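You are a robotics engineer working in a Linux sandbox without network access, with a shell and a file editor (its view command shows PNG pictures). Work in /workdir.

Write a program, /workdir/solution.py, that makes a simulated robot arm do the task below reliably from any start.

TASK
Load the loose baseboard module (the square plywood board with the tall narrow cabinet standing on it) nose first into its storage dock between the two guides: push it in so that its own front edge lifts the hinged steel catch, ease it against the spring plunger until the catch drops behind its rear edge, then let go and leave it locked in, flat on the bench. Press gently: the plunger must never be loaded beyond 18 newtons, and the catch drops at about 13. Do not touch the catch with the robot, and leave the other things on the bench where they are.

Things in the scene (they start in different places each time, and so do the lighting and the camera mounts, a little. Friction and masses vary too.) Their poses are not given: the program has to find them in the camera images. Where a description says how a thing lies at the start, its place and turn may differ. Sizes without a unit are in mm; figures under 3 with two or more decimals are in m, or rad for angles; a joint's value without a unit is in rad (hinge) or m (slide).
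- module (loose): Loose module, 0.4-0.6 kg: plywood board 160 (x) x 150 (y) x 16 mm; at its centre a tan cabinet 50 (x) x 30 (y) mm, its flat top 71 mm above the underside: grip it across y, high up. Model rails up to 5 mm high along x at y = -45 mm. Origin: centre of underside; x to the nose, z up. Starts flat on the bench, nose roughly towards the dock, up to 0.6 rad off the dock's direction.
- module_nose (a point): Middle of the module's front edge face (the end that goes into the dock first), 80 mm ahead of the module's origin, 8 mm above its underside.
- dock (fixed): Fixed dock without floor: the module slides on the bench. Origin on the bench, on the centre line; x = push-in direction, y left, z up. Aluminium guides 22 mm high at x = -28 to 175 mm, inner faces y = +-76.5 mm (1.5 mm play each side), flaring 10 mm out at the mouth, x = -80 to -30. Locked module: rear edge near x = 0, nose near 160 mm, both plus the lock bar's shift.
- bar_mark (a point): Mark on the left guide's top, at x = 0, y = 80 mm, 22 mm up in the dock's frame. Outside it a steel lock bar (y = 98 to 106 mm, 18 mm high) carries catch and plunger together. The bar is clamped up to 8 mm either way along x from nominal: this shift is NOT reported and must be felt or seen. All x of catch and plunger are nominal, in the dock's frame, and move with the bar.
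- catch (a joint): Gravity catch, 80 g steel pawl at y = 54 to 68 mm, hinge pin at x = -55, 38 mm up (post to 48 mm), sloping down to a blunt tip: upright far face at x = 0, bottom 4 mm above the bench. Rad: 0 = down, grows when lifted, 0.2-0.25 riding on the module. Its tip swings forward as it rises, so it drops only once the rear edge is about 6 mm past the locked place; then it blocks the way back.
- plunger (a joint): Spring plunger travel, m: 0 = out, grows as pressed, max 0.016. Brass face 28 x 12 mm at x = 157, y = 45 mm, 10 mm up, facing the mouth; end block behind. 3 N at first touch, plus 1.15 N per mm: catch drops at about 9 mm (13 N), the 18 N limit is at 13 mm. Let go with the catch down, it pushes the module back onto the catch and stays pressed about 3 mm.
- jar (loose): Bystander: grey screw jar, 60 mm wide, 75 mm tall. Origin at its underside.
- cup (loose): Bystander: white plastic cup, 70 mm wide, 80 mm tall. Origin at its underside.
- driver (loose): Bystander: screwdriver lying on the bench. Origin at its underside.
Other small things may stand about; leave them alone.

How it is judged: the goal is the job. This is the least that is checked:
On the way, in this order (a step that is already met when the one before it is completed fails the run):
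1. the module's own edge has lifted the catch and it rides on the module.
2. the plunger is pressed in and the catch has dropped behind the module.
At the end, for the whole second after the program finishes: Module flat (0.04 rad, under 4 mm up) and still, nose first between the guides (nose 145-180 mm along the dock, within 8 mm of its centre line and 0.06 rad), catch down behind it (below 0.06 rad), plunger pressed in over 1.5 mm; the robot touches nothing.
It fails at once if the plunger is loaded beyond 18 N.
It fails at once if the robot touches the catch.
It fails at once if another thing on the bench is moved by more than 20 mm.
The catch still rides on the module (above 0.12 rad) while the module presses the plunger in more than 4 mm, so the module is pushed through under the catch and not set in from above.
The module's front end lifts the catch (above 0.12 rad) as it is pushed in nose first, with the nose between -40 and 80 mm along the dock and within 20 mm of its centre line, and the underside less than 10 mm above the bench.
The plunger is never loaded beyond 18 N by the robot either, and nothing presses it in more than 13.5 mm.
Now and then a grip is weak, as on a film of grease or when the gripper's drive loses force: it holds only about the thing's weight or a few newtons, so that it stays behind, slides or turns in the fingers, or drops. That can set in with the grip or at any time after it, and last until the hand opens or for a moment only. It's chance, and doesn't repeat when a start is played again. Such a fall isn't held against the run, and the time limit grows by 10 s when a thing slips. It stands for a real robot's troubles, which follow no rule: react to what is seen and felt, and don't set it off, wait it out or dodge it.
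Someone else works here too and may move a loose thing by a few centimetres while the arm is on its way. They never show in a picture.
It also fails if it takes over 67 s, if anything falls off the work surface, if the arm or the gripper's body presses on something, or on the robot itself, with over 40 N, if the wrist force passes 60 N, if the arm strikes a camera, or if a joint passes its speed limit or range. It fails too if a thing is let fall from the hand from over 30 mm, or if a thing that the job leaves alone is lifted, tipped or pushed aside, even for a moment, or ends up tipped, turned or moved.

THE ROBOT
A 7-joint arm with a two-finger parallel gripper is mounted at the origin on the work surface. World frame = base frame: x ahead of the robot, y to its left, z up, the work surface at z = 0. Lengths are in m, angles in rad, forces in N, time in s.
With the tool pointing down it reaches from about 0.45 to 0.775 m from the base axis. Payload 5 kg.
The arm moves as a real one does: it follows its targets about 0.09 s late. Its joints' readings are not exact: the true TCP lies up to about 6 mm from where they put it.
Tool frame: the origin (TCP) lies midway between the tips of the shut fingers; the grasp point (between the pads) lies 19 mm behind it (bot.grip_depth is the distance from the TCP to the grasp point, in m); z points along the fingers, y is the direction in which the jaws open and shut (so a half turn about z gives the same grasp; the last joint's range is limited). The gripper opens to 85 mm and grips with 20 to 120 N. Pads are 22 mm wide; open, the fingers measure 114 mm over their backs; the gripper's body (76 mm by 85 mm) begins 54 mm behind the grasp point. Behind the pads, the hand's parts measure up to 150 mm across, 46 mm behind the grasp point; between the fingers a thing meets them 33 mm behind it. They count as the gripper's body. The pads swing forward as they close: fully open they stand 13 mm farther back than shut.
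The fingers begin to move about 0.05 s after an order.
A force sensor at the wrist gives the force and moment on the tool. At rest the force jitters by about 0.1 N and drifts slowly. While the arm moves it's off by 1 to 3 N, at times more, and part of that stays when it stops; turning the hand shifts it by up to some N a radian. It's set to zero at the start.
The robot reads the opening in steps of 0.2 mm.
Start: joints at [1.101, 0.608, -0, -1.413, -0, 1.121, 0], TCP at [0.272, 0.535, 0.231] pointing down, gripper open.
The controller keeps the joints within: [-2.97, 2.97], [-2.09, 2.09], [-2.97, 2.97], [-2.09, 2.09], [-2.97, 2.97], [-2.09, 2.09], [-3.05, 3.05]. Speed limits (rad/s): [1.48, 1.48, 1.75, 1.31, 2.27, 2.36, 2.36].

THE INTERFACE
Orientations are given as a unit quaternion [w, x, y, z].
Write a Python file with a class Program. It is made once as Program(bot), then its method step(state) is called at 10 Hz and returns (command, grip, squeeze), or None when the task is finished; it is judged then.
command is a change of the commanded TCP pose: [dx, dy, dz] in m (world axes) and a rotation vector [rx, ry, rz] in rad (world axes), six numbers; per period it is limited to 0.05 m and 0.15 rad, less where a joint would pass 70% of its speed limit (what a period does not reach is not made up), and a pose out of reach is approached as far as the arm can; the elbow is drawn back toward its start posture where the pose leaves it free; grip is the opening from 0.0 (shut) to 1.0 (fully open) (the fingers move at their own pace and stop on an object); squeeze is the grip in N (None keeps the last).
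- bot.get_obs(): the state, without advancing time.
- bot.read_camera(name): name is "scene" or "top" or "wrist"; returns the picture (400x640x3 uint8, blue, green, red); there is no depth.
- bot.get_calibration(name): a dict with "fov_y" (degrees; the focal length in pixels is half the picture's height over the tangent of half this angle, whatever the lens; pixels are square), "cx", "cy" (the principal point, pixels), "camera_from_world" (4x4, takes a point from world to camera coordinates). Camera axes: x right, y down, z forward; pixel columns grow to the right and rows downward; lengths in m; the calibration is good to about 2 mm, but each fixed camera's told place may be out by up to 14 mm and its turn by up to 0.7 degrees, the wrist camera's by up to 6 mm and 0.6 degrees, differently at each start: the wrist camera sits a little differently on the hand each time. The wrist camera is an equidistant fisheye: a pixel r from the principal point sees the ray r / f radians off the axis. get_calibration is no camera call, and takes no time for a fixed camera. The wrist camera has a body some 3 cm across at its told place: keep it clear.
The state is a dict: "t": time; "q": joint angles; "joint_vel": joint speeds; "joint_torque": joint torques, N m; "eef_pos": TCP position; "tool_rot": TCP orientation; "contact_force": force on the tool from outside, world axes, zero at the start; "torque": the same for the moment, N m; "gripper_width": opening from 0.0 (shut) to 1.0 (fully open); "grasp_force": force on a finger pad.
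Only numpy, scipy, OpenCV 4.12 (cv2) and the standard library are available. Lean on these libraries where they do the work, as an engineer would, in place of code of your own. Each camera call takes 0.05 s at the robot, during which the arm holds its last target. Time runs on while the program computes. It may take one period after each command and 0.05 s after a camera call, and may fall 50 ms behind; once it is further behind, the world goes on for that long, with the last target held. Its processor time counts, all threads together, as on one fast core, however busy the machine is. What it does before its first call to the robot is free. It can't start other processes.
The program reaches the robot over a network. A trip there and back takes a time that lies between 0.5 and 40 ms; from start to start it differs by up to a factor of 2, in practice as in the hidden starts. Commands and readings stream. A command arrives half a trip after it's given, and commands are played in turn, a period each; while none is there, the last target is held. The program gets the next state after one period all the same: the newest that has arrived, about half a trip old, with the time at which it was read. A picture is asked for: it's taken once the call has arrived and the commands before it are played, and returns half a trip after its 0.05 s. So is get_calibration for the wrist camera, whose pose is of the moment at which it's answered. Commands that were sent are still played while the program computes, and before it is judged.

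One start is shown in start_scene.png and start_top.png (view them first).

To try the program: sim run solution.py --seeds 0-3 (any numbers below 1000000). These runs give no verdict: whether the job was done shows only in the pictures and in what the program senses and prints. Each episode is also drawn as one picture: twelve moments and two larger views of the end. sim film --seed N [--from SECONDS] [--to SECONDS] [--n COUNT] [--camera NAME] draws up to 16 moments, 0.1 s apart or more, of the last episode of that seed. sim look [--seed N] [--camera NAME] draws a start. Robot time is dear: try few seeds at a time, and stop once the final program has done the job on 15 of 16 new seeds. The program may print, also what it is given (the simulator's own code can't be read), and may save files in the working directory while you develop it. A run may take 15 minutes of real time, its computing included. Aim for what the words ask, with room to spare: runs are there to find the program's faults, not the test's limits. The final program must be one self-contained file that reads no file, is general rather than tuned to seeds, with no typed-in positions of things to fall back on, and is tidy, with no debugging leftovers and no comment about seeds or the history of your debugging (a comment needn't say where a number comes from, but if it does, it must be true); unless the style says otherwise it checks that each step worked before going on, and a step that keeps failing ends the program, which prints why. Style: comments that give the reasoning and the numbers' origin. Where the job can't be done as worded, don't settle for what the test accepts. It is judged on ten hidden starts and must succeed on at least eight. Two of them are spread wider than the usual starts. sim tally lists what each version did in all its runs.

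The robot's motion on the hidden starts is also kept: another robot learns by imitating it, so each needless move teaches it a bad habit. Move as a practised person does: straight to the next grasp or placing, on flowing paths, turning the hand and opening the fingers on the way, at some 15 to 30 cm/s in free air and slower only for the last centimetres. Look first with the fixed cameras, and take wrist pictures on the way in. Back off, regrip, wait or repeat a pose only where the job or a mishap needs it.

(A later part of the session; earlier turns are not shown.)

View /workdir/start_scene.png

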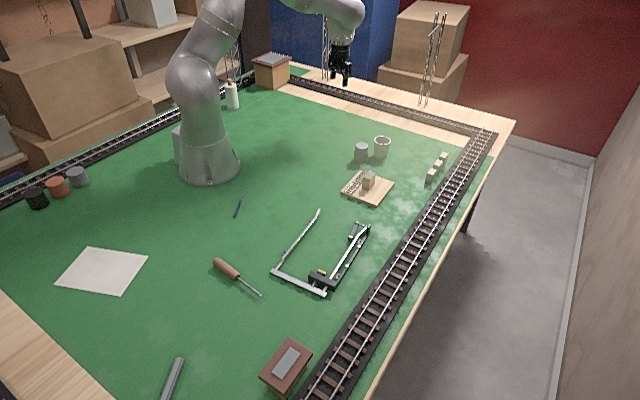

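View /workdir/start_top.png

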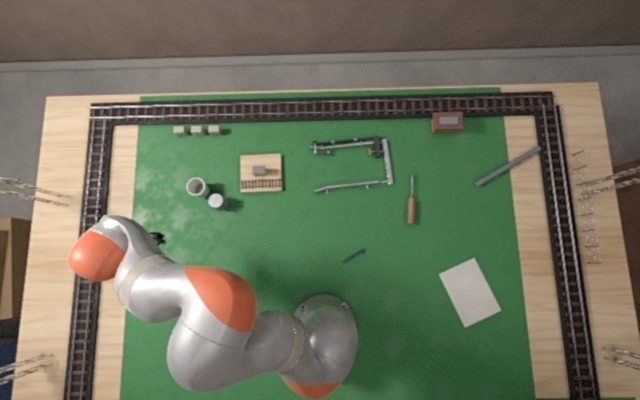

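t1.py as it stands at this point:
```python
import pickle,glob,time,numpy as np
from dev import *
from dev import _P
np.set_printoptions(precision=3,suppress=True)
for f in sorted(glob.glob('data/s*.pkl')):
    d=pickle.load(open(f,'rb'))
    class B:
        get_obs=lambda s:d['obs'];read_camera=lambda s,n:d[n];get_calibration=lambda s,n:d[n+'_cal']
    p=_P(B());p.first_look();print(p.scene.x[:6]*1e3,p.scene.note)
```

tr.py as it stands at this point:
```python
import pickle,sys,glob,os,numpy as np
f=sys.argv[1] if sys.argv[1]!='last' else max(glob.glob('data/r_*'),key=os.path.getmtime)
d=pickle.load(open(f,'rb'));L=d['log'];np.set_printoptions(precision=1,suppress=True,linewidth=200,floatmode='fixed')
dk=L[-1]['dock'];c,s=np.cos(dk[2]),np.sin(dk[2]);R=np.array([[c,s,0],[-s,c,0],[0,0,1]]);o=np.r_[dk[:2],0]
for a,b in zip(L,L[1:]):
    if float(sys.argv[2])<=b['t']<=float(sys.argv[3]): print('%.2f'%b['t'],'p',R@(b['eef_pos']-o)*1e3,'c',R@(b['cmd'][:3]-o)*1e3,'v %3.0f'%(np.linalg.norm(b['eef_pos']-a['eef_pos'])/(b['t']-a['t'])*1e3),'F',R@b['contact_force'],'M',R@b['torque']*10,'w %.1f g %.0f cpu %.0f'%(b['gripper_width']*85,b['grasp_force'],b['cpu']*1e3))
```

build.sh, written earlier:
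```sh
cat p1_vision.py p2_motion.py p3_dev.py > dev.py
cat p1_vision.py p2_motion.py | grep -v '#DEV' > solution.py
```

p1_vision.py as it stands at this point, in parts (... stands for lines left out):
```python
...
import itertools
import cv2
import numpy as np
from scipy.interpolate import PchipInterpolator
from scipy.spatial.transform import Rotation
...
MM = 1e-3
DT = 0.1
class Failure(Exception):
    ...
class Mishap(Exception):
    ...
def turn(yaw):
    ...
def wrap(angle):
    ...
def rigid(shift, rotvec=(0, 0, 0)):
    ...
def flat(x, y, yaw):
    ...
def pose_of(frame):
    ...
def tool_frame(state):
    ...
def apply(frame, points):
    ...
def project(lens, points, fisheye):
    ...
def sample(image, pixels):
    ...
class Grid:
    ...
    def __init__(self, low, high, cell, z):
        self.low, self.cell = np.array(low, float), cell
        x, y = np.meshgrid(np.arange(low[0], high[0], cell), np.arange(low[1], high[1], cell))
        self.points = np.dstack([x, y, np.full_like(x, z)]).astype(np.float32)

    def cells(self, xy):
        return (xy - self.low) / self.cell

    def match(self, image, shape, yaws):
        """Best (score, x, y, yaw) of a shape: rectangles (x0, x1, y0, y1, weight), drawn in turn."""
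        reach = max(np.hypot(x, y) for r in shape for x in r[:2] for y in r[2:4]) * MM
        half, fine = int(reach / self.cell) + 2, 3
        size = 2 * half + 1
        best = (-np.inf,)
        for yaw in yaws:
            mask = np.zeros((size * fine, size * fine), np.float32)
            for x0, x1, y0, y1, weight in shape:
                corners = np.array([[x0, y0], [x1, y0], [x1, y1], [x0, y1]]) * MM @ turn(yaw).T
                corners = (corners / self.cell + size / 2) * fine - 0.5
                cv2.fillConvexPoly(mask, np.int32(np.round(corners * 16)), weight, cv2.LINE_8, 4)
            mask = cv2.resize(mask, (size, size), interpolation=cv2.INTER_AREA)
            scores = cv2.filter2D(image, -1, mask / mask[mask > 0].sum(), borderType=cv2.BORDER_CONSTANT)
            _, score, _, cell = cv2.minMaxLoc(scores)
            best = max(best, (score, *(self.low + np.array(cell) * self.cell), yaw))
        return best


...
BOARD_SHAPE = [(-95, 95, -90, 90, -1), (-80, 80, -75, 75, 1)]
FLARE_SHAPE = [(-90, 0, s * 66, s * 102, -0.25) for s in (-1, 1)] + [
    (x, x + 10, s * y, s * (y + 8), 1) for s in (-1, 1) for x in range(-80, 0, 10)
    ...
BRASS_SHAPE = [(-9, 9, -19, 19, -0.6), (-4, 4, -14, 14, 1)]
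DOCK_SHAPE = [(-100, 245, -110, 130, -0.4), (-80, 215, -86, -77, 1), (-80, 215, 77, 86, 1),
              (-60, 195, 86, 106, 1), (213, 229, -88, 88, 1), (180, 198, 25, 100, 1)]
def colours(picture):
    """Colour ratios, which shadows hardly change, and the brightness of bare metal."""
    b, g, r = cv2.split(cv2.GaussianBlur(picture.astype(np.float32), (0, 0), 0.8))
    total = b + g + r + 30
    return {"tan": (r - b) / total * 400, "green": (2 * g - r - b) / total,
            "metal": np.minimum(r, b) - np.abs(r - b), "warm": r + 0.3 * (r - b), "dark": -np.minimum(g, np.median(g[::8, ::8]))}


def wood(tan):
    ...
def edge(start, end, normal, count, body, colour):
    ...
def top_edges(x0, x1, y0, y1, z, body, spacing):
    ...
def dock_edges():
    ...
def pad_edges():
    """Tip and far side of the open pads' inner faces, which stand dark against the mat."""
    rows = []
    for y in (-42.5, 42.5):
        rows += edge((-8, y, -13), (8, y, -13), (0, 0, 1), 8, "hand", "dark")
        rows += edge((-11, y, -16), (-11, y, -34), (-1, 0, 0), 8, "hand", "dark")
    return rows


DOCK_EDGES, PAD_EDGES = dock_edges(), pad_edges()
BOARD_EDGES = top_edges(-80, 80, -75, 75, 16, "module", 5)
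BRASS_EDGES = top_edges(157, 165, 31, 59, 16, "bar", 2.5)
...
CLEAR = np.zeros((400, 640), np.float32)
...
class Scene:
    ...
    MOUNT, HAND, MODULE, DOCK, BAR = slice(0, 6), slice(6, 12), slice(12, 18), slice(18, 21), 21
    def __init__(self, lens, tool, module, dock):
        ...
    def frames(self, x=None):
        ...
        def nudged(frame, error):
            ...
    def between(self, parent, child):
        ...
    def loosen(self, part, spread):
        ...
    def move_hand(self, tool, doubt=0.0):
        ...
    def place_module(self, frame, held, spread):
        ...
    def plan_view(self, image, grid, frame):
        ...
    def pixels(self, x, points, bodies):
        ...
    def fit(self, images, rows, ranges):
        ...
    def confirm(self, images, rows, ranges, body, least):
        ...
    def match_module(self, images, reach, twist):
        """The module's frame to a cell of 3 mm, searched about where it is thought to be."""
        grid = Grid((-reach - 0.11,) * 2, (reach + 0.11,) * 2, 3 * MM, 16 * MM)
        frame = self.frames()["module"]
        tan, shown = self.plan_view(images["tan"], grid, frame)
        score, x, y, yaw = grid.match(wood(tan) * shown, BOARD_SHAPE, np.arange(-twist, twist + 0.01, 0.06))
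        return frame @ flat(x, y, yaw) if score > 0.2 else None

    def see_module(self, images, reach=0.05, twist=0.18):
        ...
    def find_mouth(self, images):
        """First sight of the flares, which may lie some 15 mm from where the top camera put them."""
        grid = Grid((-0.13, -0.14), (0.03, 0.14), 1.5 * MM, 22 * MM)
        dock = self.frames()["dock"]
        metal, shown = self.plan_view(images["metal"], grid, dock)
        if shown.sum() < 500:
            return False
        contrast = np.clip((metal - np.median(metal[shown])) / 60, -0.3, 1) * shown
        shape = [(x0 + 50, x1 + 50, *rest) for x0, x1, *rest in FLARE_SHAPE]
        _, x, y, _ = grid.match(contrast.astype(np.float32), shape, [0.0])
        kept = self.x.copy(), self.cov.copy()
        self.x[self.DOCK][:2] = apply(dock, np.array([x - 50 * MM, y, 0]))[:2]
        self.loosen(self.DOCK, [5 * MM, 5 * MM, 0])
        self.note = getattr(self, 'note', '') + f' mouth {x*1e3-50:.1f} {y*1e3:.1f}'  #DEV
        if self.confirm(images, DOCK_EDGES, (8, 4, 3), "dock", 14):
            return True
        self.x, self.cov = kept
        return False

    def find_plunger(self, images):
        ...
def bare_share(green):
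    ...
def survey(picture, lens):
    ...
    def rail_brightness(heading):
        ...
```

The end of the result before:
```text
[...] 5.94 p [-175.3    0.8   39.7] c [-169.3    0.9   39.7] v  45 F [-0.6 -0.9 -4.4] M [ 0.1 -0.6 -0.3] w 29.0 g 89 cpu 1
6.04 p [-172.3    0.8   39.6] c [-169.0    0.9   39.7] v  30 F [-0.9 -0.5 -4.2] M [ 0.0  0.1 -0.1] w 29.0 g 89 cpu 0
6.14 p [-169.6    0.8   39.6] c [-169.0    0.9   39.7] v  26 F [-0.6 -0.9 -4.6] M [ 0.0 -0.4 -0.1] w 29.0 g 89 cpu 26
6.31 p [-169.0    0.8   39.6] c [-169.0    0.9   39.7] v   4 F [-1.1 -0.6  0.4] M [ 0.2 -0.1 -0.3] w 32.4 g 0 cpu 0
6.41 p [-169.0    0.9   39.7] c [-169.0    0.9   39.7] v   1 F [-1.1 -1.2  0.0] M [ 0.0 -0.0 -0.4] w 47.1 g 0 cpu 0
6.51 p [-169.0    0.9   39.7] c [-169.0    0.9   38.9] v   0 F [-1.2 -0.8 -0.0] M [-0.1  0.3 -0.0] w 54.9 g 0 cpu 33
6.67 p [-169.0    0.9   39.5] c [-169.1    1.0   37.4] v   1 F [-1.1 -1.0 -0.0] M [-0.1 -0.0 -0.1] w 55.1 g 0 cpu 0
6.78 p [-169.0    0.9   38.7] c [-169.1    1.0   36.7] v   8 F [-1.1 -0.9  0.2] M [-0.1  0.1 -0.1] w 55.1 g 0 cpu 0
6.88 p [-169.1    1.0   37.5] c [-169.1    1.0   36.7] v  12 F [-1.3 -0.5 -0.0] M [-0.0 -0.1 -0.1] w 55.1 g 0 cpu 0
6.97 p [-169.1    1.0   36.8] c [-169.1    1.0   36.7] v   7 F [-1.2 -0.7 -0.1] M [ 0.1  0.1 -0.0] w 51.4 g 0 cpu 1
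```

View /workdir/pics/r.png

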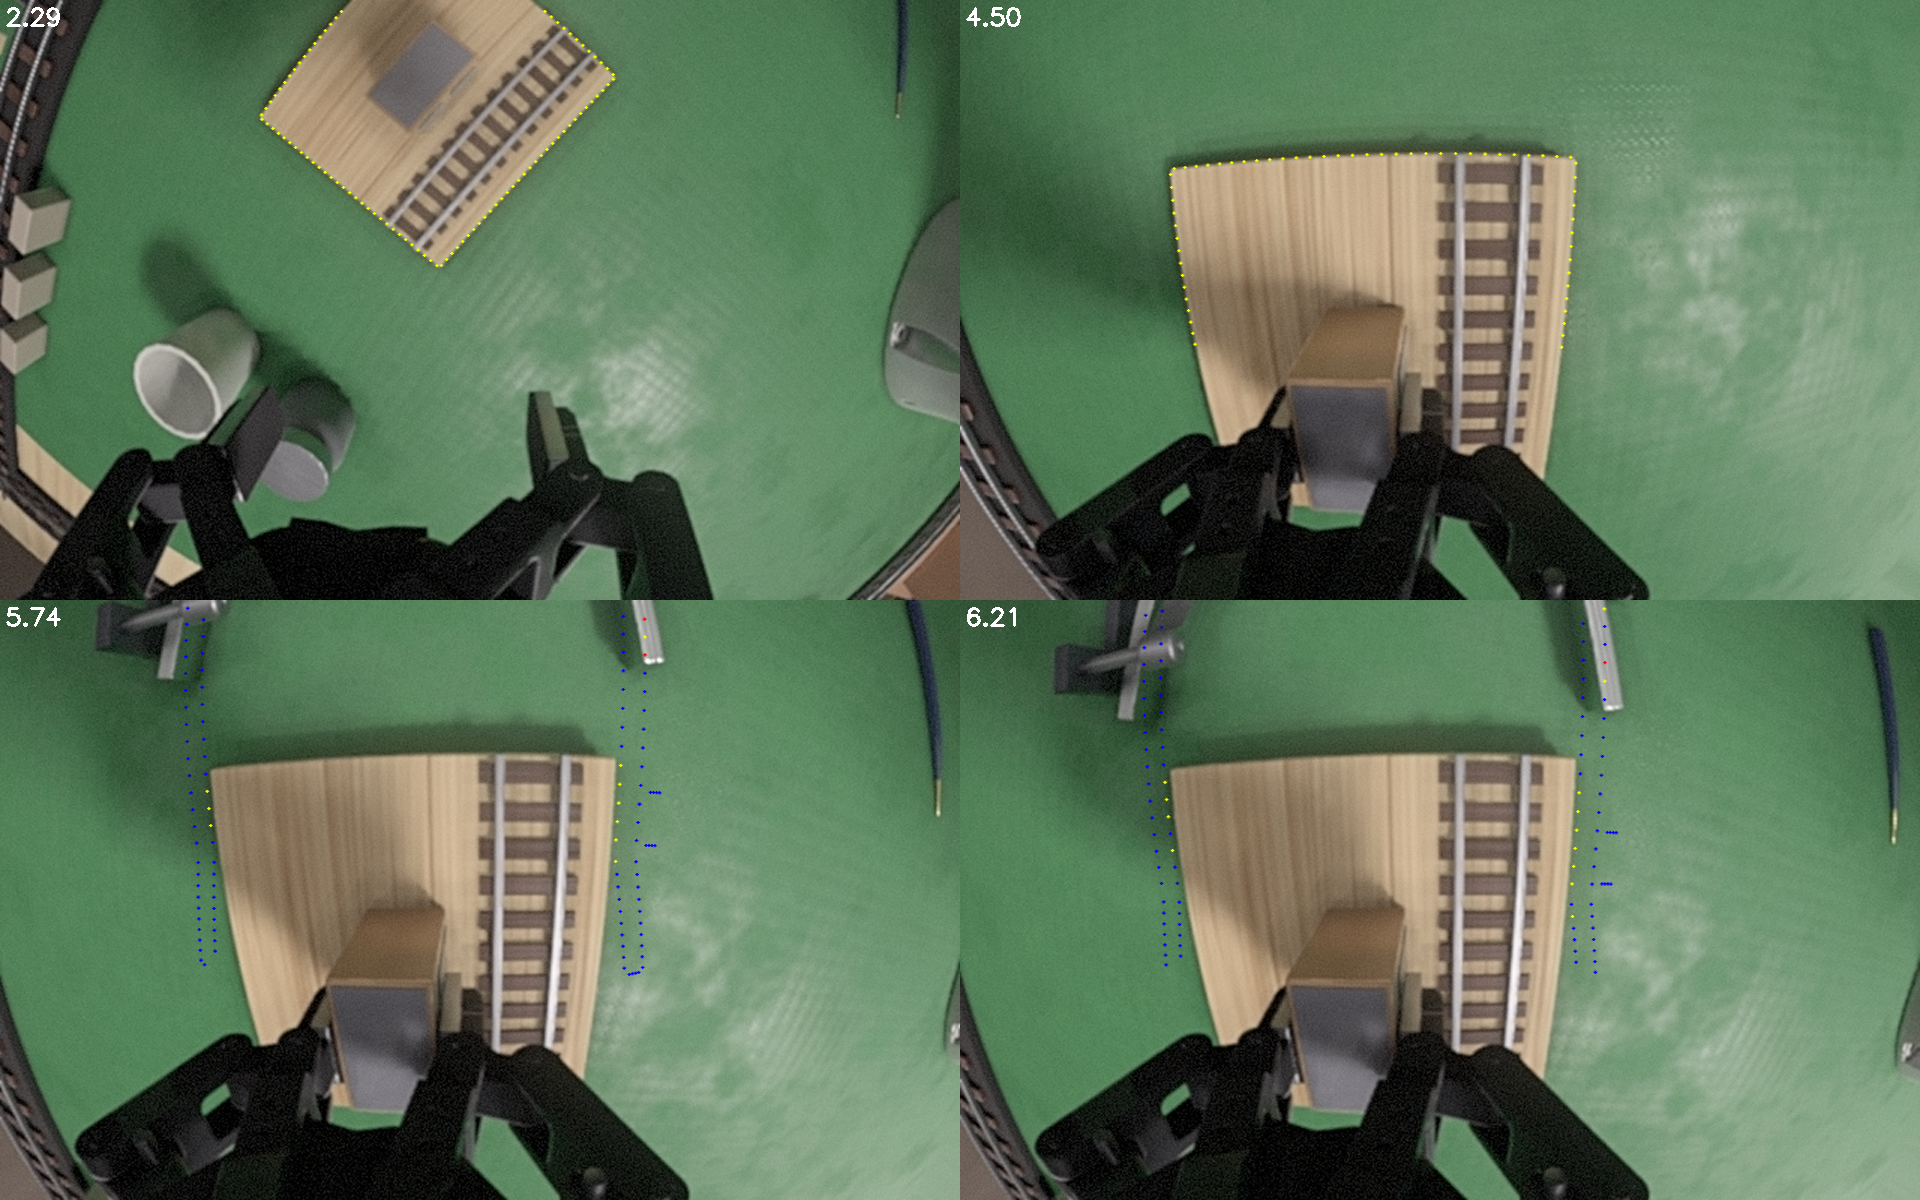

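```bash
cd /workdir; python3 - <<'E'
s=open('p1_vision.py').read()
s=s.replace('''"dark": -np.minimum(g, np.median(g[::8, ::8]))}''','''"pad": 0.65 * np.minimum(r, b) - g}''').replace('"hand", "dark")','"hand", "pad")')
s=s.replace("np.array([x - 50 * MM, y, 0])","np.array([x + 50 * MM, y, 0])").replace("x*1e3-50","x*1e3+50")
s=s.replace('''    def match(self, image, shape, yaws):
        """Best (score, x, y, yaw) of a shape: rectangles (x0, x1, y0, y1, weight), drawn in turn."""
''','''    def match(self, image, shape, yaws, near=(0, 0), within=np.inf):
        """Best (score, x, y, yaw) of a shape: rectangles (x0, x1, y0, y1, weight), drawn in turn."""
        allowed = np.uint8(np.abs(self.points[..., :2] - near).max(axis=2) <= within)
''').replace("cv2.minMaxLoc(scores)","cv2.minMaxLoc(scores, allowed)")
s=s.replace("shape, [0.0])\n        kept","shape, [0.0], (-50 * MM, 0), 30 * MM)\n        kept")
s=s.replace('''        score, x, y, yaw = grid.match(wood(tan) * shown, BOARD_SHAPE, np.arange(-twist, twist + 0.01, 0.06))''','''        yaws = np.arange(-twist, twist + 0.01, 0.06)
        score, x, y, yaw = grid.match(wood(tan) * shown, BOARD_SHAPE, yaws, within=reach)''')
open('p1_vision.py','w').write(s)
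E
sh build.sh; python3 t1.py; sim run dev.py --seeds 1; python3 tr.py last 5.5 20
```

```text
[ 2.747 -1.641  2.929  1.191  2.746  0.583]  hand 32/32
[-1.131  0.34   5.01   0.576  0.947  2.188]  hand 32/32
[-1.467 -2.776  0.533  1.578 -2.237 -1.362]  hand 31/32
[-2.543 -2.733  3.504  1.879  0.986  3.817]  hand 32/32
[-1.926  5.27   1.038 -2.815 -0.245 -0.388]  hand 25/32
[-2.614 -0.555  6.641  1.202  1.176  2.645]  hand 32/32
[-0.879  2.387 -1.534 -1.709  0.54   1.373]  hand 32/32
[ 0.584 -0.026  3.783  0.569  0.917  0.779]  hand 32/32
[-2.936  0.329  3.35   0.259 -0.472  1.344]  hand 31/32
[ 1.139 -0.552  3.508  0.669 -0.183 -2.873]  hand 31/32
[ 2.466 -1.633 -0.398  0.783  2.3    1.859]  hand 32/32
[-1.957 -2.816 -1.043  1.311 -1.961  0.079]  hand 30/32
seed 1: ran (23.54 s, 0.37 s of it while the program computed)
  peaks (forces smoothed over 0.04 s; joint_speed as a share of its limit): {'wrist_N': 49.63, 'joint_speed': 0.37}
  printed:
    pic  0.34 mod[-215.7   47.5  0.0 -315.0] trav -362.7 slip 0.0 F [0. 0. 0.] inhand [-193.9  382.9  231.3] hand 32/32
    pic  2.31 mod[-210.6   45.3  0.0 -320.6] trav -357.5 slip 0.0 F [ 5.1  1.6 -0.5] inhand [115.6   0.4 153.2] module 91/91
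    pic  2.98 mod[-209.3   46.8 -0.0 -323.8] trav -356.1 slip 0.0 F [ 0.  -0.1 -2.7] inhand [  4.9  -5.9 110. ] module 74/75
    pic  3.65 mod[-208.5   47.6  0.0 -321.9] trav -355.4 slip 0.0 F [-1.3 -0.3 -3.1] inhand [-0.4 -0.6 50. ] module 62/62
    path gap0 111 min 24 len 0.119 start [-0.288  0.047 -0.322]
    pic  4.52 mod[-208.0   47.3  0.0 -321.6] trav -354.9 slip 0.0 F [0. 0. 0.] inhand [-0.  -0.2 36. ] module 60/60
    pic  5.09 mod[-169.5   26.2  2.8 -262.5] trav -317.5 slip 0.0 F [  5.   -2.8 -10.6] inhand [-0.  -0.2 36. ] module 60/60
    pic  5.76 mod[-116.6   -4.5  2.1   19.3] trav -274.4 slip 1.1 F [ 0.8 -0.2 -8.3] inhand [-0.4 -0.5 36.8] module 45/60 mouth 10.0 2.5 dock 26/28
    pic  6.42 mod[ -64.6   -0.3  0.6   -1.7] trav -221.5 slip 2.5 F [-0.8  0.8 -4.8] inhand [-1.4 -0.3 37.8] module 57/60 dock 64/71
    pic  7.19 mod[  31.8    0.5  0.6   -0.0] trav -125.2 slip 3.8 F [ 3.  -0.3 -8.4] inhand [-2.7 -0.4 38.3] module 52/59 dock 92/93
    7.7 s: the module has run into something.
    pic  8.07 mod[  41.7   -1.7 -0.0   40.4] trav -117.2 slip 3.8 F [ 0.1  0.3 -6.4] inhand [-1.5 -8.5 39.7] module 48/60
    pic  8.83 mod[  41.7   -1.6 -0.0   39.0] trav -117.1 slip 3.8 F [0. 0. 0.] inhand [-0.  -0.2 36.4] module 52/60
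    pic 10.00 mod[ 132.2   -0.2  0.3    1.8] trav  -21.9 slip 0.2 F [  2.2   3.5 -15.5] inhand [-0.  -0.2 36.4] module 60/60 dock 77/78 bar 26/28
    11.0 s: the module isn't seen in the hand.
    pic 10.97 mod[ 159.9   -0.0  0.0    0.4] trav    5.8 slip 0.2 F [-8.6 -1.5 11.1] inhand [-0.  -0.2 37.6] module 18/60
    pic 11.34 mod[ 159.9   -0.0  0.0    0.4] trav    5.8 slip 0.2 F [ 0.5 -0.4  4.5] inhand [-1.2 -0.1 37.6] module 17/59
    pic 12.11 mod[ 162.0   -1.4 -0.0    6.0] trav    7.7 slip 0.2 F [0. 0. 0.] inhand [  0.9   1.3 139.1] module 52/80
    pic 12.94 mod[ 153.7   -0.8 -0.0    7.8] trav   -0.8 slip 0.2 F [-0.3  0.  -1.7] inhand [ -9.1  -0.4 112. ] module 70/70
    pic 13.61 mod[ 154.8    0.5 -0.0    7.5] trav    0.3 slip 0.2 F [ 0.2 -0.2 -2.6] inhand [-0.3 -0.8 53.2] module 62/63
    14.3 s: the module isn't seen in the hand.
    pic 14.28 mod[ 154.8    0.5  0.0    7.5] trav    0.3 slip 0.2 F [-0.6 -1.8  5.8] inhand [-0.1 -0.2 36.1] module 17/62
    pic 14.65 mod[ 156.2    1.6  0.0    1.3] trav    2.0 slip 0.2 F [-0.  -0.6 -0.3] inhand [ 0.6 -0.7 35.9] module 43/61
    15.4 s: the module isn't seen in the hand.
    pic 15.42 mod[ 156.2    1.6  0.0    1.3] trav    2.0 slip 0.2 F [-0.3 -2.6  7.5] inhand [-0.  -0.1 36.2] module 17/61
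    pic 15.78 mod[ 156.2    1.6  0.0    1.3] trav    2.0 slip 0.2 F [ 0.  -0.7 -0.6] inhand [ 0.1 -0.1 36. ] module 15/61
    pic 16.56 mod[ 157.6    0.5 -0.0    7.1] trav    3.1 slip 0.2 F [0. 0. 0.] inhand [ -0.2   1.  139.1] module 78/78
    pic 17.38 mod[ 158.9    1.3  0.0    6.3] trav    4.4 slip 0.2 F [-0.3 -0.6 -2.4] inhand [  0.   -0.5 112.7] module 74/74
    pic 18.05 mod[ 160.7    3.0  0.0    5.4] trav    6.2 slip 0.2 F [-0.4  0.  -2. ] inhand [ 0.4 -0.8 53.3] module 60/63
    18.7 s: the module isn't seen in the hand.
    pic 18.73 mod[ 160.7    3.0  0.0    5.4] trav    6.2 slip 0.2 F [-0.6 -1.5  6.9] inhand [ 0.1 -0.2 36.2] module 17/62
    pic 19.09 mod[ 160.7    3.0  0.0    5.4] trav    6.2 slip 0.2 F [-0.  -0.5  0.6] inhand [ 0.2 -0.3 36. ] module 16/61
    pic 19.86 mod[ 170.1    2.0 -0.0    2.9] trav   15.7 slip 0.2 F [0. 0. 0.] inhand [  9.    0.8 139.1] module 53/82
    pic 20.68 mod[ 162.9    2.8  0.0    5.5] trav    8.4 slip 0.2 F [-0.2  0.1 -1.3] inhand [ -7.2  -0.5 112.6] module 70/70
    pic 21.36 mod[ 164.6    4.6  0.0    3.7] trav   10.2 slip 0.2 F [-0.6  0.4 -2.5] inhand [-0.2 -0.6 52.3] module 61/62
    22.0 s: the module isn't seen in the hand.
    pic 22.02 mod[ 164.6    4.6  0.0    3.7] trav   10.2 slip 0.2 F [-1.4 -0.6  6.8] inhand [-0.  -0.1 36. ] module 18/62
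    Stopped: six tries have failed.
    /workdir/data/r_218227_11961.pkl bar -0.0027 q7max 1.83 q4min -1.81
seed 1 drawn, picture: /workdir/pics/film_18_1.png
1 run
5.59 p [-209.6   -4.6   39.8] c [-196.3   -6.3   39.9] v  83 F [-1.2 -0.8 -3.7] M [-0.3 -0.3 -0.1] w 29.4 g 45 cpu 0
5.69 p [-202.9   -5.7   39.9] c [-185.3   -4.2   40.1] v  68 F [-2.0 -1.0 -1.7] M [ 0.7  2.1 -0.1] w 29.6 g 29 cpu 29
5.86 p [-194.4   -5.9   39.9] c [-175.0   -2.7   40.2] v  51 F [-4.1 -1.3 -1.8] M [0.1 3.9 0.0] w 29.6 g 29 cpu 0
5.96 p [-184.8   -4.2   40.0] c [-166.0   -1.7   40.1] v  98 F [-1.9 -1.4 -2.5] M [ 0.2  1.9 -0.1] w 29.6 g 28 cpu 0
6.06 p [-174.6   -2.7   40.1] c [-157.9   -1.2   40.0] v 102 F [-1.2 -0.3 -1.5] M [0.4 1.6 0.0] w 29.6 g 28 cpu 0
6.16 p [-165.7   -1.8   40.1] c [-150.4   -0.9   39.9] v  90 F [-2.9 -0.4  0.3] M [ 0.3  3.5 -0.1] w 29.6 g 29 cpu 0
6.26 p [-157.7   -1.2   40.0] c [-143.2   -0.8   39.7] v  80 F [-3.7 -0.7  1.6] M [ 0.3  4.2 -0.1] w 29.6 g 29 cpu 0
6.36 p [-150.1   -0.9   39.9] c [-130.7   -0.5   39.9] v  75 F [-3.5 -0.7  1.0] M [ 0.6  4.3 -0.2] w 29.6 g 29 cpu 24
6.53 p [-141.1   -0.7   39.8] c [-115.4   -0.3   40.0] v  54 F [-4.8 -0.3 -1.0] M [ 0.7  4.8 -0.1] w 29.6 g 28 cpu 0
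6.62 p [-129.5   -0.5   39.9] c [-100.2   -0.1   40.2] v 116 F [-2.9 -0.2 -2.0] M [0.9 2.3 0.2] w 29.6 g 28 cpu 0
6.72 p [-114.6   -0.2   40.0] c [-85.2   0.1  40.3] v 149 F [-0.9 -0.9 -1.7] M [ 1.0  1.6 -0.0] w 29.6 g 28 cpu 0
6.83 p [-99.4  -0.1  40.1] c [-70.1   0.2  40.4] v 151 F [-2.8 -1.1 -2.4] M [0.8 2.7 0.2] w 29.6 g 28 cpu 0
6.92 p [-84.3   0.1  40.3] c [-55.1   0.4  40.4] v 151 F [-3.2 -0.8 -1.2] M [ 0.9  3.0 -0.5] w 29.6 g 28 cpu 0
7.03 p [-69.3   0.3  40.3] c [-40.1   0.6  40.4] v 151 F [-2.2 -1.0 -1.6] M [0.7 2.5 0.2] w 29.6 g 28 cpu 0
7.12 p [-54.3   0.5  40.4] c [-24.8   0.6  40.6] v 150 F [-3.0 -1.0 -0.7] M [1.0 2.5 0.3] w 29.6 g 28 cpu 27
7.29 p [-37.5   0.6  40.4] c [-9.6  0.6 40.8] v 100 F [-4.8 -0.7 -1.3] M [1.1 5.2 0.0] w 29.6 g 28 cpu 0
7.39 p [-24.0   0.7  40.6] c [-18.3  -2.0  40.8] v 135 F [-23.4  -7.6  29.2] M [-8.0 39.0 -0.2] w 28.8 g 88 cpu 0
7.49 p [-13.1   0.1  40.7] c [-34.4  -7.0  40.8] v 109 F [ 4.1  0.7 -1.1] M [ 1.7 -2.7 -0.4] w 28.8 g 89 cpu 0
7.59 p [-19.7  -1.4  41.1] c [-43.1  -9.6  40.8] v  68 F [ 9.2 20.3  1.3] M [ 45.7 -16.1   3.7] w 28.8 g 90 cpu 0
7.69 p [-32.7  -2.6  42.0] c [-43.1  -9.6  40.8] v 131 F [11.9 42.5  4.8] M [ 99.1 -25.7  11.1] w 28.8 g 91 cpu 0
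7.79 p [-40.7  -4.3  42.4] c [-43.1  -9.6  40.8] v  83 F [-0.8 24.2  7.7] M [56.0 -2.3  1.9] w 32.2 g 13 cpu 0
7.89 p [-42.9  -9.0  41.0] c [-43.1  -9.6  40.8] v  54 F [-1.1 -1.4 -0.3] M [-0.9  0.2 -0.2] w 46.9 g 0 cpu 0
7.99 p [-43.1  -9.6  40.8] c [-43.5  -7.4  39.8] v   7 F [-0.7 -0.3  0.3] M [ 0.1 -0.1 -0.1] w 54.9 g 0 cpu 34
8.17 p [-43.1  -9.2  40.6] c [-44.3  -3.4  38.0] v   3 F [-0.6 -0.7  0.2] M [-0.3  0.0 -0.2] w 55.1 g 0 cpu 0
8.27 p [-43.6  -6.9  39.6] c [-44.7  -1.2  37.0] v  25 F [-0.8 -1.6 -0.1] M [-0.2 -0.0 -0.1] w 55.1 g 0 cpu 0
8.37 p [-44.3  -3.5  38.0] c [-44.7  -1.2  37.0] v  38 F [-1.0 -1.0  0.6] M [-0.1  0.1 -0.0] w 55.1 g 0 cpu 0
8.47 p [-44.7  -1.5  37.2] c [-44.7  -1.2  37.0] v  22 F [-1.0 -0.4 -0.4] M [ 0.1  0.1 -0.2] w 51.4 g 0 cpu 0
8.57 p [-44.7  -1.2  37.0] c [-44.7  -1.2  37.0] v   3 F [-1.0 -1.0 -0.1] M [-0.2 -0.0 -0.1] w 36.9 g 0 cpu 0
8.67 p [-44.7  -1.2  37.2] c [-44.7  -1.2  37.0] v   2 F [-2.1 -3.9  9.0] M [-5.9  1.6 -1.7] w 29.0 g 89 cpu 0
8.77 p [-44.7  -1.2  37.2] c [-44.7  -0.5  38.4] v   0 F [-1.5 -3.6 10.2] M [-5.8  1.2 -1.9] w 29.0 g 89 cpu 18
8.93 p [-44.7  -1.2  37.3] c [-40.3   0.4  38.4] v   1 F [-1.1 -1.4 -5.6] M [-0.5  0.5 -0.1] w 29.0 g 89 cpu 0
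9.03 p [-43.9  -0.6  38.1] c [-28.3   0.6  38.4] v  13 F [-1.5 -0.7 -4.9] M [-0.4  1.3 -0.0] w 29.0 g 89 cpu 0
9.13 p [-38.7   0.3  38.2] c [-13.3   0.7  38.4] v  52 F [-3.2 -0.6 -4.5] M [-0.2  2.2  0.1] w 29.0 g 89 cpu 1
9.23 p [-27.1   0.5  38.2] c [ 1.7  0.9 38.4] v 116 F [-2.1 -0.2 -4.6] M [-0.2  1.2 -0.0] w 29.0 g 89 cpu 0
9.33 p [-12.4   0.7  38.2] c [15.4  1.1 38.4] v 147 F [-0.9 -0.7 -4.6] M [-0.3  0.4 -0.1] w 29.0 g 89 cpu 0
9.43 p [ 2.3  0.8 38.2] c [26.0  1.2 38.4] v 148 F [-0.9 -0.5 -4.5] M [-0.3  0.0 -0.1] w 29.0 g 89 cpu 0
9.53 p [15.6  0.9 38.2] c [34.2  1.3 38.4] v 133 F [-0.6 -1.3 -5.1] M [-0.3 -0.4 -0.1] w 29.0 g 89 cpu 0
9.63 p [26.1  1.0 38.2] c [39.9  1.3 38.4] v 105 F [-0.4 -1.1 -4.9] M [-0.3 -0.4 -0.1] w 29.0 g 89 cpu 1
9.73 p [34.2  1.1 38.2] c [44.9  1.4 38.4] v  80 F [-0.4 -0.6 -4.6] M [-0.2 -0.3 -0.0] w 29.0 g 89 cpu 1
9.83 p [40.0  1.2 38.2] c [49.8  1.4 38.4] v  59 F [-0.7 -0.5 -4.7] M [-0.3  0.0 -0.1] w 29.0 g 89 cpu 1
9.93 p [45.1  1.2 38.2] c [54.9  1.5 38.7] v  51 F [-1.3 -0.4 -5.0] M [-0.3  0.2 -0.1] w 29.0 g 89 cpu 28
10.10 p [50.6  1.3 38.3] c [59.9  1.6 38.9] v  33 F [-2.2 -0.3 -5.1] M [-0.3  1.1 -0.1] w 29.0 g 89 cpu 0
10.20 p [55.1  1.4 38.5] c [61.9  1.6 39.0] v  45 F [-1.2 -0.2 -4.4] M [-0.3  0.1 -0.1] w 29.0 g 89 cpu 0
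10.30 p [59.6  1.4 38.7] c [64.7  1.7 39.1] v  45 F [-0.1 -0.2 -4.9] M [-0.1 -0.6 -0.2] w 29.0 g 89 cpu 0
10.40 p [62.1  1.5 38.8] c [66.7  1.7 39.1] v  25 F [-1.4 -0.4 -4.9] M [-0.2  0.3  0.1] w 29.0 g 89 cpu 0
10.50 p [64.6  1.5 38.9] c [68.7  1.7 39.1] v  26 F [-1.1 -0.3 -4.7] M [-0.2 -0.1 -0.2] w 29.0 g 89 cpu 0
10.60 p [66.7  1.5 38.9] c [70.7  1.7 39.1] v  21 F [-1.1 -0.1 -5.1] M [-0.2  0.1 -0.0] w 29.0 g 89 cpu 1
10.70 p [68.6  1.5 38.9] c [72.7  1.8 39.1] v  19 F [-3.1 -0.9 -4.3] M [-0.2  4.4  0.4] w 29.0 g 87 cpu 0
10.80 p [70.5  1.5 39.0] c [74.7  1.8 39.1] v  19 F [-4.2 -2.8  0.2] M [-2.2  5.8  0.4] w 29.4 g 38 cpu 0
10.90 p [72.3  1.7 39.1] c [74.7  1.8 39.1] v  18 F [-9.2 -1.9  5.3] M [-1.6 15.3  0.9] w 28.8 g 90 cpu 20
11.07 p [74.2  1.8 39.1] c [74.7  1.8 39.1] v  11 F [-0.7 -0.9  0.6] M [-0.0 -0.2  0.0] w 32.4 g 0 cpu 0
11.18 p [74.7  1.8 39.1] c [74.7  1.8 39.1] v   5 F [-0.9 -0.6 -0.2] M [ 0.0  0.2 -0.1] w 46.9 g 0 cpu 0
11.28 p [74.7  1.8 39.1] c [74.7  1.8 45.0] v   0 F [-1.1 -0.8 -0.3] M [ 0.1  0.1 -0.2] w 54.9 g 0 cpu 35
11.44 p [74.7  1.6 40.2] c [74.7  1.8 60.1] v   7 F [-0.4 -0.9 -1.4] M [-0.0  0.1 -0.2] w 55.1 g 0 cpu 0
11.54 p [74.6  1.6 47.1] c [74.7  1.8 80.8] v  69 F [-1.1 -1.6 -1.8] M [-0.0  0.0 -0.1] w 55.1 g 0 cpu 0
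11.64 p [74.6  1.7 62.1] c [ 74.7   1.8 103.3] v 150 F [-0.3 -0.9 -1.1] M [-0.1  0.1 -0.1] w 55.1 g 0 cpu 0
11.74 p [74.7  1.8 82.5] c [ 74.7   1.8 124.0] v 203 F [-0.3 -0.3 -0.1] M [ 0.1 -0.0 -0.1] w 55.1 g 0 cpu 0
11.84 p [ 74.8   1.9 104.4] c [ 74.7   1.8 139.1] v 219 F [-0.4 -0.9  1.2] M [-0.0  0.0 -0.2] w 55.1 g 0 cpu 0
11.94 p [ 74.8   2.0 124.3] c [ 74.7   1.8 145.0] v 199 F [-0.3 -0.3  1.4] M [ 0.0  0.1 -0.1] w 55.1 g 0 cpu 0
12.04 p [ 74.9   2.0 138.3] c [ 74.7   1.8 143.7] v 141 F [-0.7  0.1  1.9] M [-0.0  0.0 -0.2] w 55.1 g 0 cpu 59
12.27 p [ 74.8   1.9 144.8] c [ 74.8   1.7 140.3] v  29 F [-1.0 -0.5 -0.1] M [-0.2  0.0 -0.2] w 55.1 g 0 cpu 0
12.37 p [ 74.7   1.8 143.2] c [ 74.9   1.5 135.2] v  15 F [-0.9 -0.8  0.2] M [-0.1  0.2  0.1] w 55.1 g 0 cpu 0
12.47 p [ 74.8   1.7 139.7] c [ 75.1   1.2 129.0] v  35 F [-1.2 -0.6  1.0] M [-0.0 -0.0 -0.1] w 55.1 g 0 cpu 0
12.57 p [ 74.9   1.5 134.7] c [ 75.3   0.9 122.2] v  51 F [-1.1 -0.4  0.8] M [ 0.1 -0.0 -0.2] w 55.1 g 0 cpu 0
12.67 p [ 75.1   1.3 128.5] c [ 75.5   0.7 115.3] v  62 F [-1.0 -0.5  1.0] M [ 0.0 -0.2 -0.1] w 55.1 g 0 cpu 0
12.77 p [ 75.3   0.9 121.7] c [ 75.6   0.5 107.1] v  67 F [-0.6 -1.3  0.6] M [ 0.1 -0.0 -0.3] w 55.1 g 0 cpu 0
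12.87 p [ 75.5   0.7 114.6] c [72.3  0.5 96.8] v  71 F [-0.9 -0.4  0.1] M [-0.0  0.2 -0.2] w 55.1 g 0 cpu 26
13.04 p [ 75.0   0.6 105.2] c [69.6  0.5 85.8] v  54 F [-0.3 -0.7  2.3] M [-0.1 -0.6  0.0] w 55.1 g 0 cpu 0
13.14 p [72.3  0.6 96.0] c [68.0  0.6 75.3] v  96 F [-1.7 -0.5  1.1] M [ 0.1 -0.0 -0.2] w 55.1 g 0 cpu 0
13.24 p [69.7  0.6 85.2] c [67.1  0.6 66.2] v 111 F [-1.2  0.3  0.1] M [-0.1  0.1 -0.1] w 55.1 g 0 cpu 0
13.34 p [68.0  0.6 74.9] c [66.7  0.6 56.2] v 105 F [-0.8 -0.2 -0.3] M [-0.1  0.1 -0.1] w 55.1 g 0 cpu 0
13.44 p [67.2  0.6 65.4] c [66.5  0.6 46.7] v  95 F [-0.8 -1.3 -0.1] M [ 0.1  0.2 -0.2] w 55.1 g 0 cpu 0
13.54 p [66.7  0.6 55.7] c [66.4  0.8 39.6] v  98 F [-1.1 -0.8  0.1] M [ 0.0  0.0 -0.1] w 55.1 g 0 cpu 23
13.71 p [66.5  0.6 45.4] c [66.3  1.0 36.9] v  61 F [-1.0 -0.7  0.7] M [ 0.1 -0.1 -0.2] w 55.1 g 0 cpu 0
13.81 p [66.3  0.8 40.0] c [66.3  1.0 36.9] v  55 F [-0.6 -0.3 -0.9] M [-0.1 -0.1 -0.1] w 55.1 g 0 cpu 0
13.91 p [66.3  0.9 37.2] c [66.3  1.0 36.9] v  28 F [-0.9 -0.7 -0.9] M [-0.0  0.0 -0.3] w 51.4 g 0 cpu 0
14.01 p [66.3  0.9 36.9] c [66.3  1.0 36.9] v   4 F [-1.1 -0.7 -0.3] M [ 0.0 -0.0 -0.0] w 36.9 g 0 cpu 0
14.11 p [66.4  1.1 37.0] c [66.3  1.0 36.9] v   2 F [-1.5 -2.0  5.6] M [-0.7  0.5 -0.2] w 29.0 g 89 cpu 0
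14.21 p [66.4  1.1 37.0] c [66.3  1.0 36.9] v   0 F [-1.4 -2.2  6.2] M [-1.0  0.8 -0.3] w 29.0 g 89 cpu 18
14.38 p [66.3  1.0 36.9] c [66.3  1.0 36.9] v   1 F [-1.2 -0.7  0.3] M [0.2 0.1 0.1] w 32.4 g 0 cpu 0
14.47 p [66.3  1.0 36.9] c [66.3  1.0 36.9] v   1 F [-1.3 -0.9 -0.3] M [-0.0  0.1 -0.1] w 47.1 g 0 cpu 0
14.57 p [66.3  1.0 36.9] c [66.4  1.1 36.9] v   0 F [-1.3 -0.9 -0.1] M [ 0.1  0.1 -0.3] w 54.9 g 0 cpu 35
14.75 p [66.3  1.0 36.9] c [66.7  1.4 37.0] v   0 F [-1.0 -0.8 -0.3] M [ 0.1  0.2 -0.2] w 55.1 g 0 cpu 0
14.85 p [66.4  1.2 36.9] c [66.8  1.6 37.0] v   2 F [-1.4 -1.0  0.1] M [-0.2  0.3 -0.1] w 55.1 g 0 cpu 0
14.95 p [66.7  1.4 36.9] c [66.8  1.6 37.0] v   3 F [-1.1 -0.9 -0.1] M [-0.1  0.1 -0.4] w 55.1 g 0 cpu 0
15.05 p [66.8  1.6 37.0] c [66.8  1.6 37.0] v   2 F [-1.3 -1.0 -0.2] M [ 0.1 -0.0 -0.2] w 51.4 g 0 cpu 0
15.15 p [66.8  1.6 37.0] c [66.8  1.6 37.0] v   0 F [-0.8 -1.0 -0.3] M [-0.0  0.2 -0.4] w 36.9 g 0 cpu 0
15.25 p [66.9  1.6 37.2] c [66.8  1.6 37.0] v   2 F [-1.7 -2.8  6.7] M [-4.2  1.0 -0.1] w 29.0 g 89 cpu 0
15.35 p [66.9  1.6 37.2] c [66.8  1.6 37.0] v   0 F [-1.4 -2.9  7.8] M [-4.6  1.0 -0.3] w 29.0 g 89 cpu 17
15.52 p [66.9  1.6 37.1] c [66.8  1.6 37.0] v   1 F [-0.8 -0.3 -0.0] M [ 0.4 -0.2 -0.2] w 32.4 g 0 cpu 0
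15.62 p [66.8  1.6 37.0] c [66.8  1.6 37.0] v   1 F [-0.9 -0.7 -0.2] M [-0.1  0.2 -0.2] w 47.1 g 0 cpu 0
15.72 p [66.8  1.6 37.0] c [66.8  1.6 43.0] v   0 F [-0.9 -0.6 -0.4] M [ 0.1  0.1 -0.2] w 54.9 g 0 cpu 36
15.88 p [66.8  1.5 38.1] c [66.8  1.6 58.4] v   7 F [-1.0 -1.1 -1.2] M [ 0.0  0.2 -0.2] w 55.1 g 0 cpu 0
15.98 p [66.7  1.4 45.2] c [66.8  1.6 79.5] v  70 F [-0.8 -0.9 -1.9] M [ 0.0  0.2 -0.2] w 55.1 g 0 cpu 0
16.08 p [66.8  1.5 60.5] c [ 66.8   1.6 102.5] v 153 F [-0.1 -1.2 -1.9] M [-0.1  0.2 -0.2] w 55.1 g 0 cpu 0
16.18 p [66.8  1.6 81.2] c [ 66.8   1.6 123.6] v 207 F [-1.9 -1.5 -0.4] M [ 0.1 -0.0 -0.3] w 55.1 g 0 cpu 0
16.28 p [ 66.9   1.8 103.6] c [ 66.8   1.6 139.0] v 224 F [-1.1 -0.5 -0.1] M [-0.0  0.1 -0.2] w 55.1 g 0 cpu 1
16.38 p [ 66.9   1.8 123.8] c [ 66.8   1.6 145.0] v 203 F [-1.0 -0.3  1.1] M [ 0.0 -0.0 -0.2] w 55.1 g 0 cpu 1
16.48 p [ 67.0   1.9 138.2] c [ 66.8   1.6 143.7] v 143 F [-0.6 -1.1  1.4] M [ 0.2  0.1 -0.1] w 55.1 g 0 cpu 57
16.72 p [ 66.9   1.7 144.8] c [ 66.8   1.5 140.3] v  28 F [-1.3 -0.8  0.4] M [-0.1  0.0 -0.2] w 55.1 g 0 cpu 1
16.82 p [ 66.8   1.6 143.3] c [ 66.8   1.4 135.3] v  15 F [-1.1 -1.1  0.4] M [0.1 0.0 0.0] w 55.1 g 0 cpu 0
16.92 p [ 66.8   1.6 139.8] c [ 66.7   1.2 129.2] v  34 F [-0.7 -0.4  0.6] M [ 0.1  0.1 -0.2] w 55.1 g 0 cpu 0
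17.02 p [ 66.8   1.4 134.8] c [ 66.6   0.9 122.4] v  50 F [-0.8 -0.5  0.5] M [-0.1 -0.0 -0.1] w 55.1 g 0 cpu 0
17.12 p [ 66.7   1.2 128.6] c [ 66.6   0.7 115.6] v  61 F [-1.0 -0.6  0.0] M [ 0.2 -0.2 -0.2] w 55.1 g 0 cpu 0
17.22 p [ 66.6   0.9 122.0] c [ 66.5   0.6 107.5] v  67 F [-1.0 -0.7 -0.3] M [-0.1 -0.0 -0.2] w 55.1 g 0 cpu 0
17.32 p [ 66.6   0.7 114.9] c [66.5  0.6 97.2] v  71 F [-0.7 -0.3 -0.3] M [ 0.0 -0.0 -0.2] w 55.1 g 0 cpu 28
17.48 p [ 66.6   0.7 105.6] c [66.4  0.7 86.1] v  56 F [-0.9 -0.1  1.5] M [-0.2 -0.2 -0.2] w 55.1 g 0 cpu 0
17.58 p [66.5  0.8 96.3] c [66.4  0.8 75.6] v  92 F [-1.1 -0.3  0.3] M [-0.1  0.0  0.0] w 55.1 g 0 cpu 0
17.68 p [66.4  0.8 85.5] c [66.4  0.8 66.4] v 108 F [-1.1 -1.2 -0.1] M [-0.0  0.2 -0.1] w 55.1 g 0 cpu 1
17.78 p [66.4  0.8 75.2] c [66.4  0.9 56.4] v 103 F [-1.3 -0.3 -0.1] M [ 0.0 -0.0 -0.2] w 55.1 g 0 cpu 0
17.88 p [66.4  0.9 65.7] c [66.4  0.9 46.9] v  95 F [-1.0  0.0  0.7] M [-0.1  0.0 -0.2] w 55.1 g 0 cpu 0
17.98 p [66.4  0.9 55.9] c [66.5  1.1 39.8] v  98 F [-1.0 -1.0 -0.3] M [-0.1  0.0 -0.3] w 55.1 g 0 cpu 24
18.15 p [66.4  0.9 45.6] c [66.5  1.3 37.0] v  61 F [-0.8 -0.4  1.0] M [-0.1  0.0  0.1] w 55.1 g 0 cpu 0
18.25 p [66.4  1.1 40.2] c [66.5  1.3 37.0] v  55 F [-0.9 -0.3 -0.2] M [-0.1  0.1 -0.1] w 55.1 g 0 cpu 0
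18.35 p [66.5  1.2 37.4] c [66.5  1.3 37.0] v  28 F [-0.9 -0.5 -0.3] M [-0.1 -0.0 -0.1] w 51.4 g 0 cpu 0
18.45 p [66.5  1.3 37.0] c [66.5  1.3 37.0] v   4 F [-1.2 -1.1  0.2] M [ 0.1 -0.1 -0.2] w 36.9 g 0 cpu 0
18.55 p [66.6  1.4 37.2] c [66.5  1.3 37.0] v   3 F [-1.6 -1.5  6.0] M [ 0.3  1.3 -0.0] w 29.0 g 89 cpu 0
18.65 p [66.6  1.4 37.2] c [66.5  1.3 37.0] v   0 F [-1.5 -1.5  6.7] M [-0.1  1.4 -0.2] w 29.0 g 89 cpu 17
18.82 p [66.6  1.4 37.1] c [66.5  1.3 37.0] v   1 F [-0.7 -0.4  0.7] M [ 0.0  0.2 -0.2] w 32.4 g 0 cpu 0
18.93 p [66.6  1.3 37.0] c [66.5  1.3 37.0] v   1 F [-0.9 -0.7  0.3] M [-0.1  0.0 -0.2] w 47.1 g 0 cpu 0
19.02 p [66.6  1.3 37.0] c [66.6  1.3 43.0] v   0 F [-0.8 -1.0  0.6] M [-0.2  0.2  0.1] w 54.9 g 0 cpu 30
19.19 p [66.5  1.2 38.2] c [66.6  1.3 58.4] v   7 F [-0.9 -0.9 -1.1] M [ 0.2  0.1 -0.1] w 55.1 g 0 cpu 0
19.29 p [66.4  1.1 45.2] c [66.6  1.3 79.5] v  70 F [-1.1 -0.3 -2.8] M [-0.1  0.1 -0.2] w 55.1 g 0 cpu 0
19.39 p [66.5  1.2 60.5] c [ 66.6   1.3 102.5] v 153 F [ 0.3 -0.4 -1.7] M [-0.1  0.1 -0.0] w 55.1 g 0 cpu 0
19.49 p [66.6  1.3 81.3] c [ 66.6   1.3 123.6] v 207 F [-0.9 -0.9 -0.3] M [ 0.0 -0.0 -0.3] w 55.1 g 0 cpu 0
19.59 p [ 66.6   1.4 103.6] c [ 66.6   1.3 139.0] v 224 F [-0.6 -1.0  0.1] M [ 0.1 -0.1 -0.4] w 55.1 g 0 cpu 0
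19.69 p [ 66.7   1.5 123.9] c [ 66.6   1.3 145.0] v 202 F [-0.5 -1.3  1.4] M [ 0.1  0.1 -0.1] w 55.1 g 0 cpu 0
19.79 p [ 66.7   1.6 138.2] c [ 66.6   1.3 143.7] v 143 F [-0.1 -0.0  1.8] M [ 0.1 -0.1 -0.1] w 55.1 g 0 cpu 58
```

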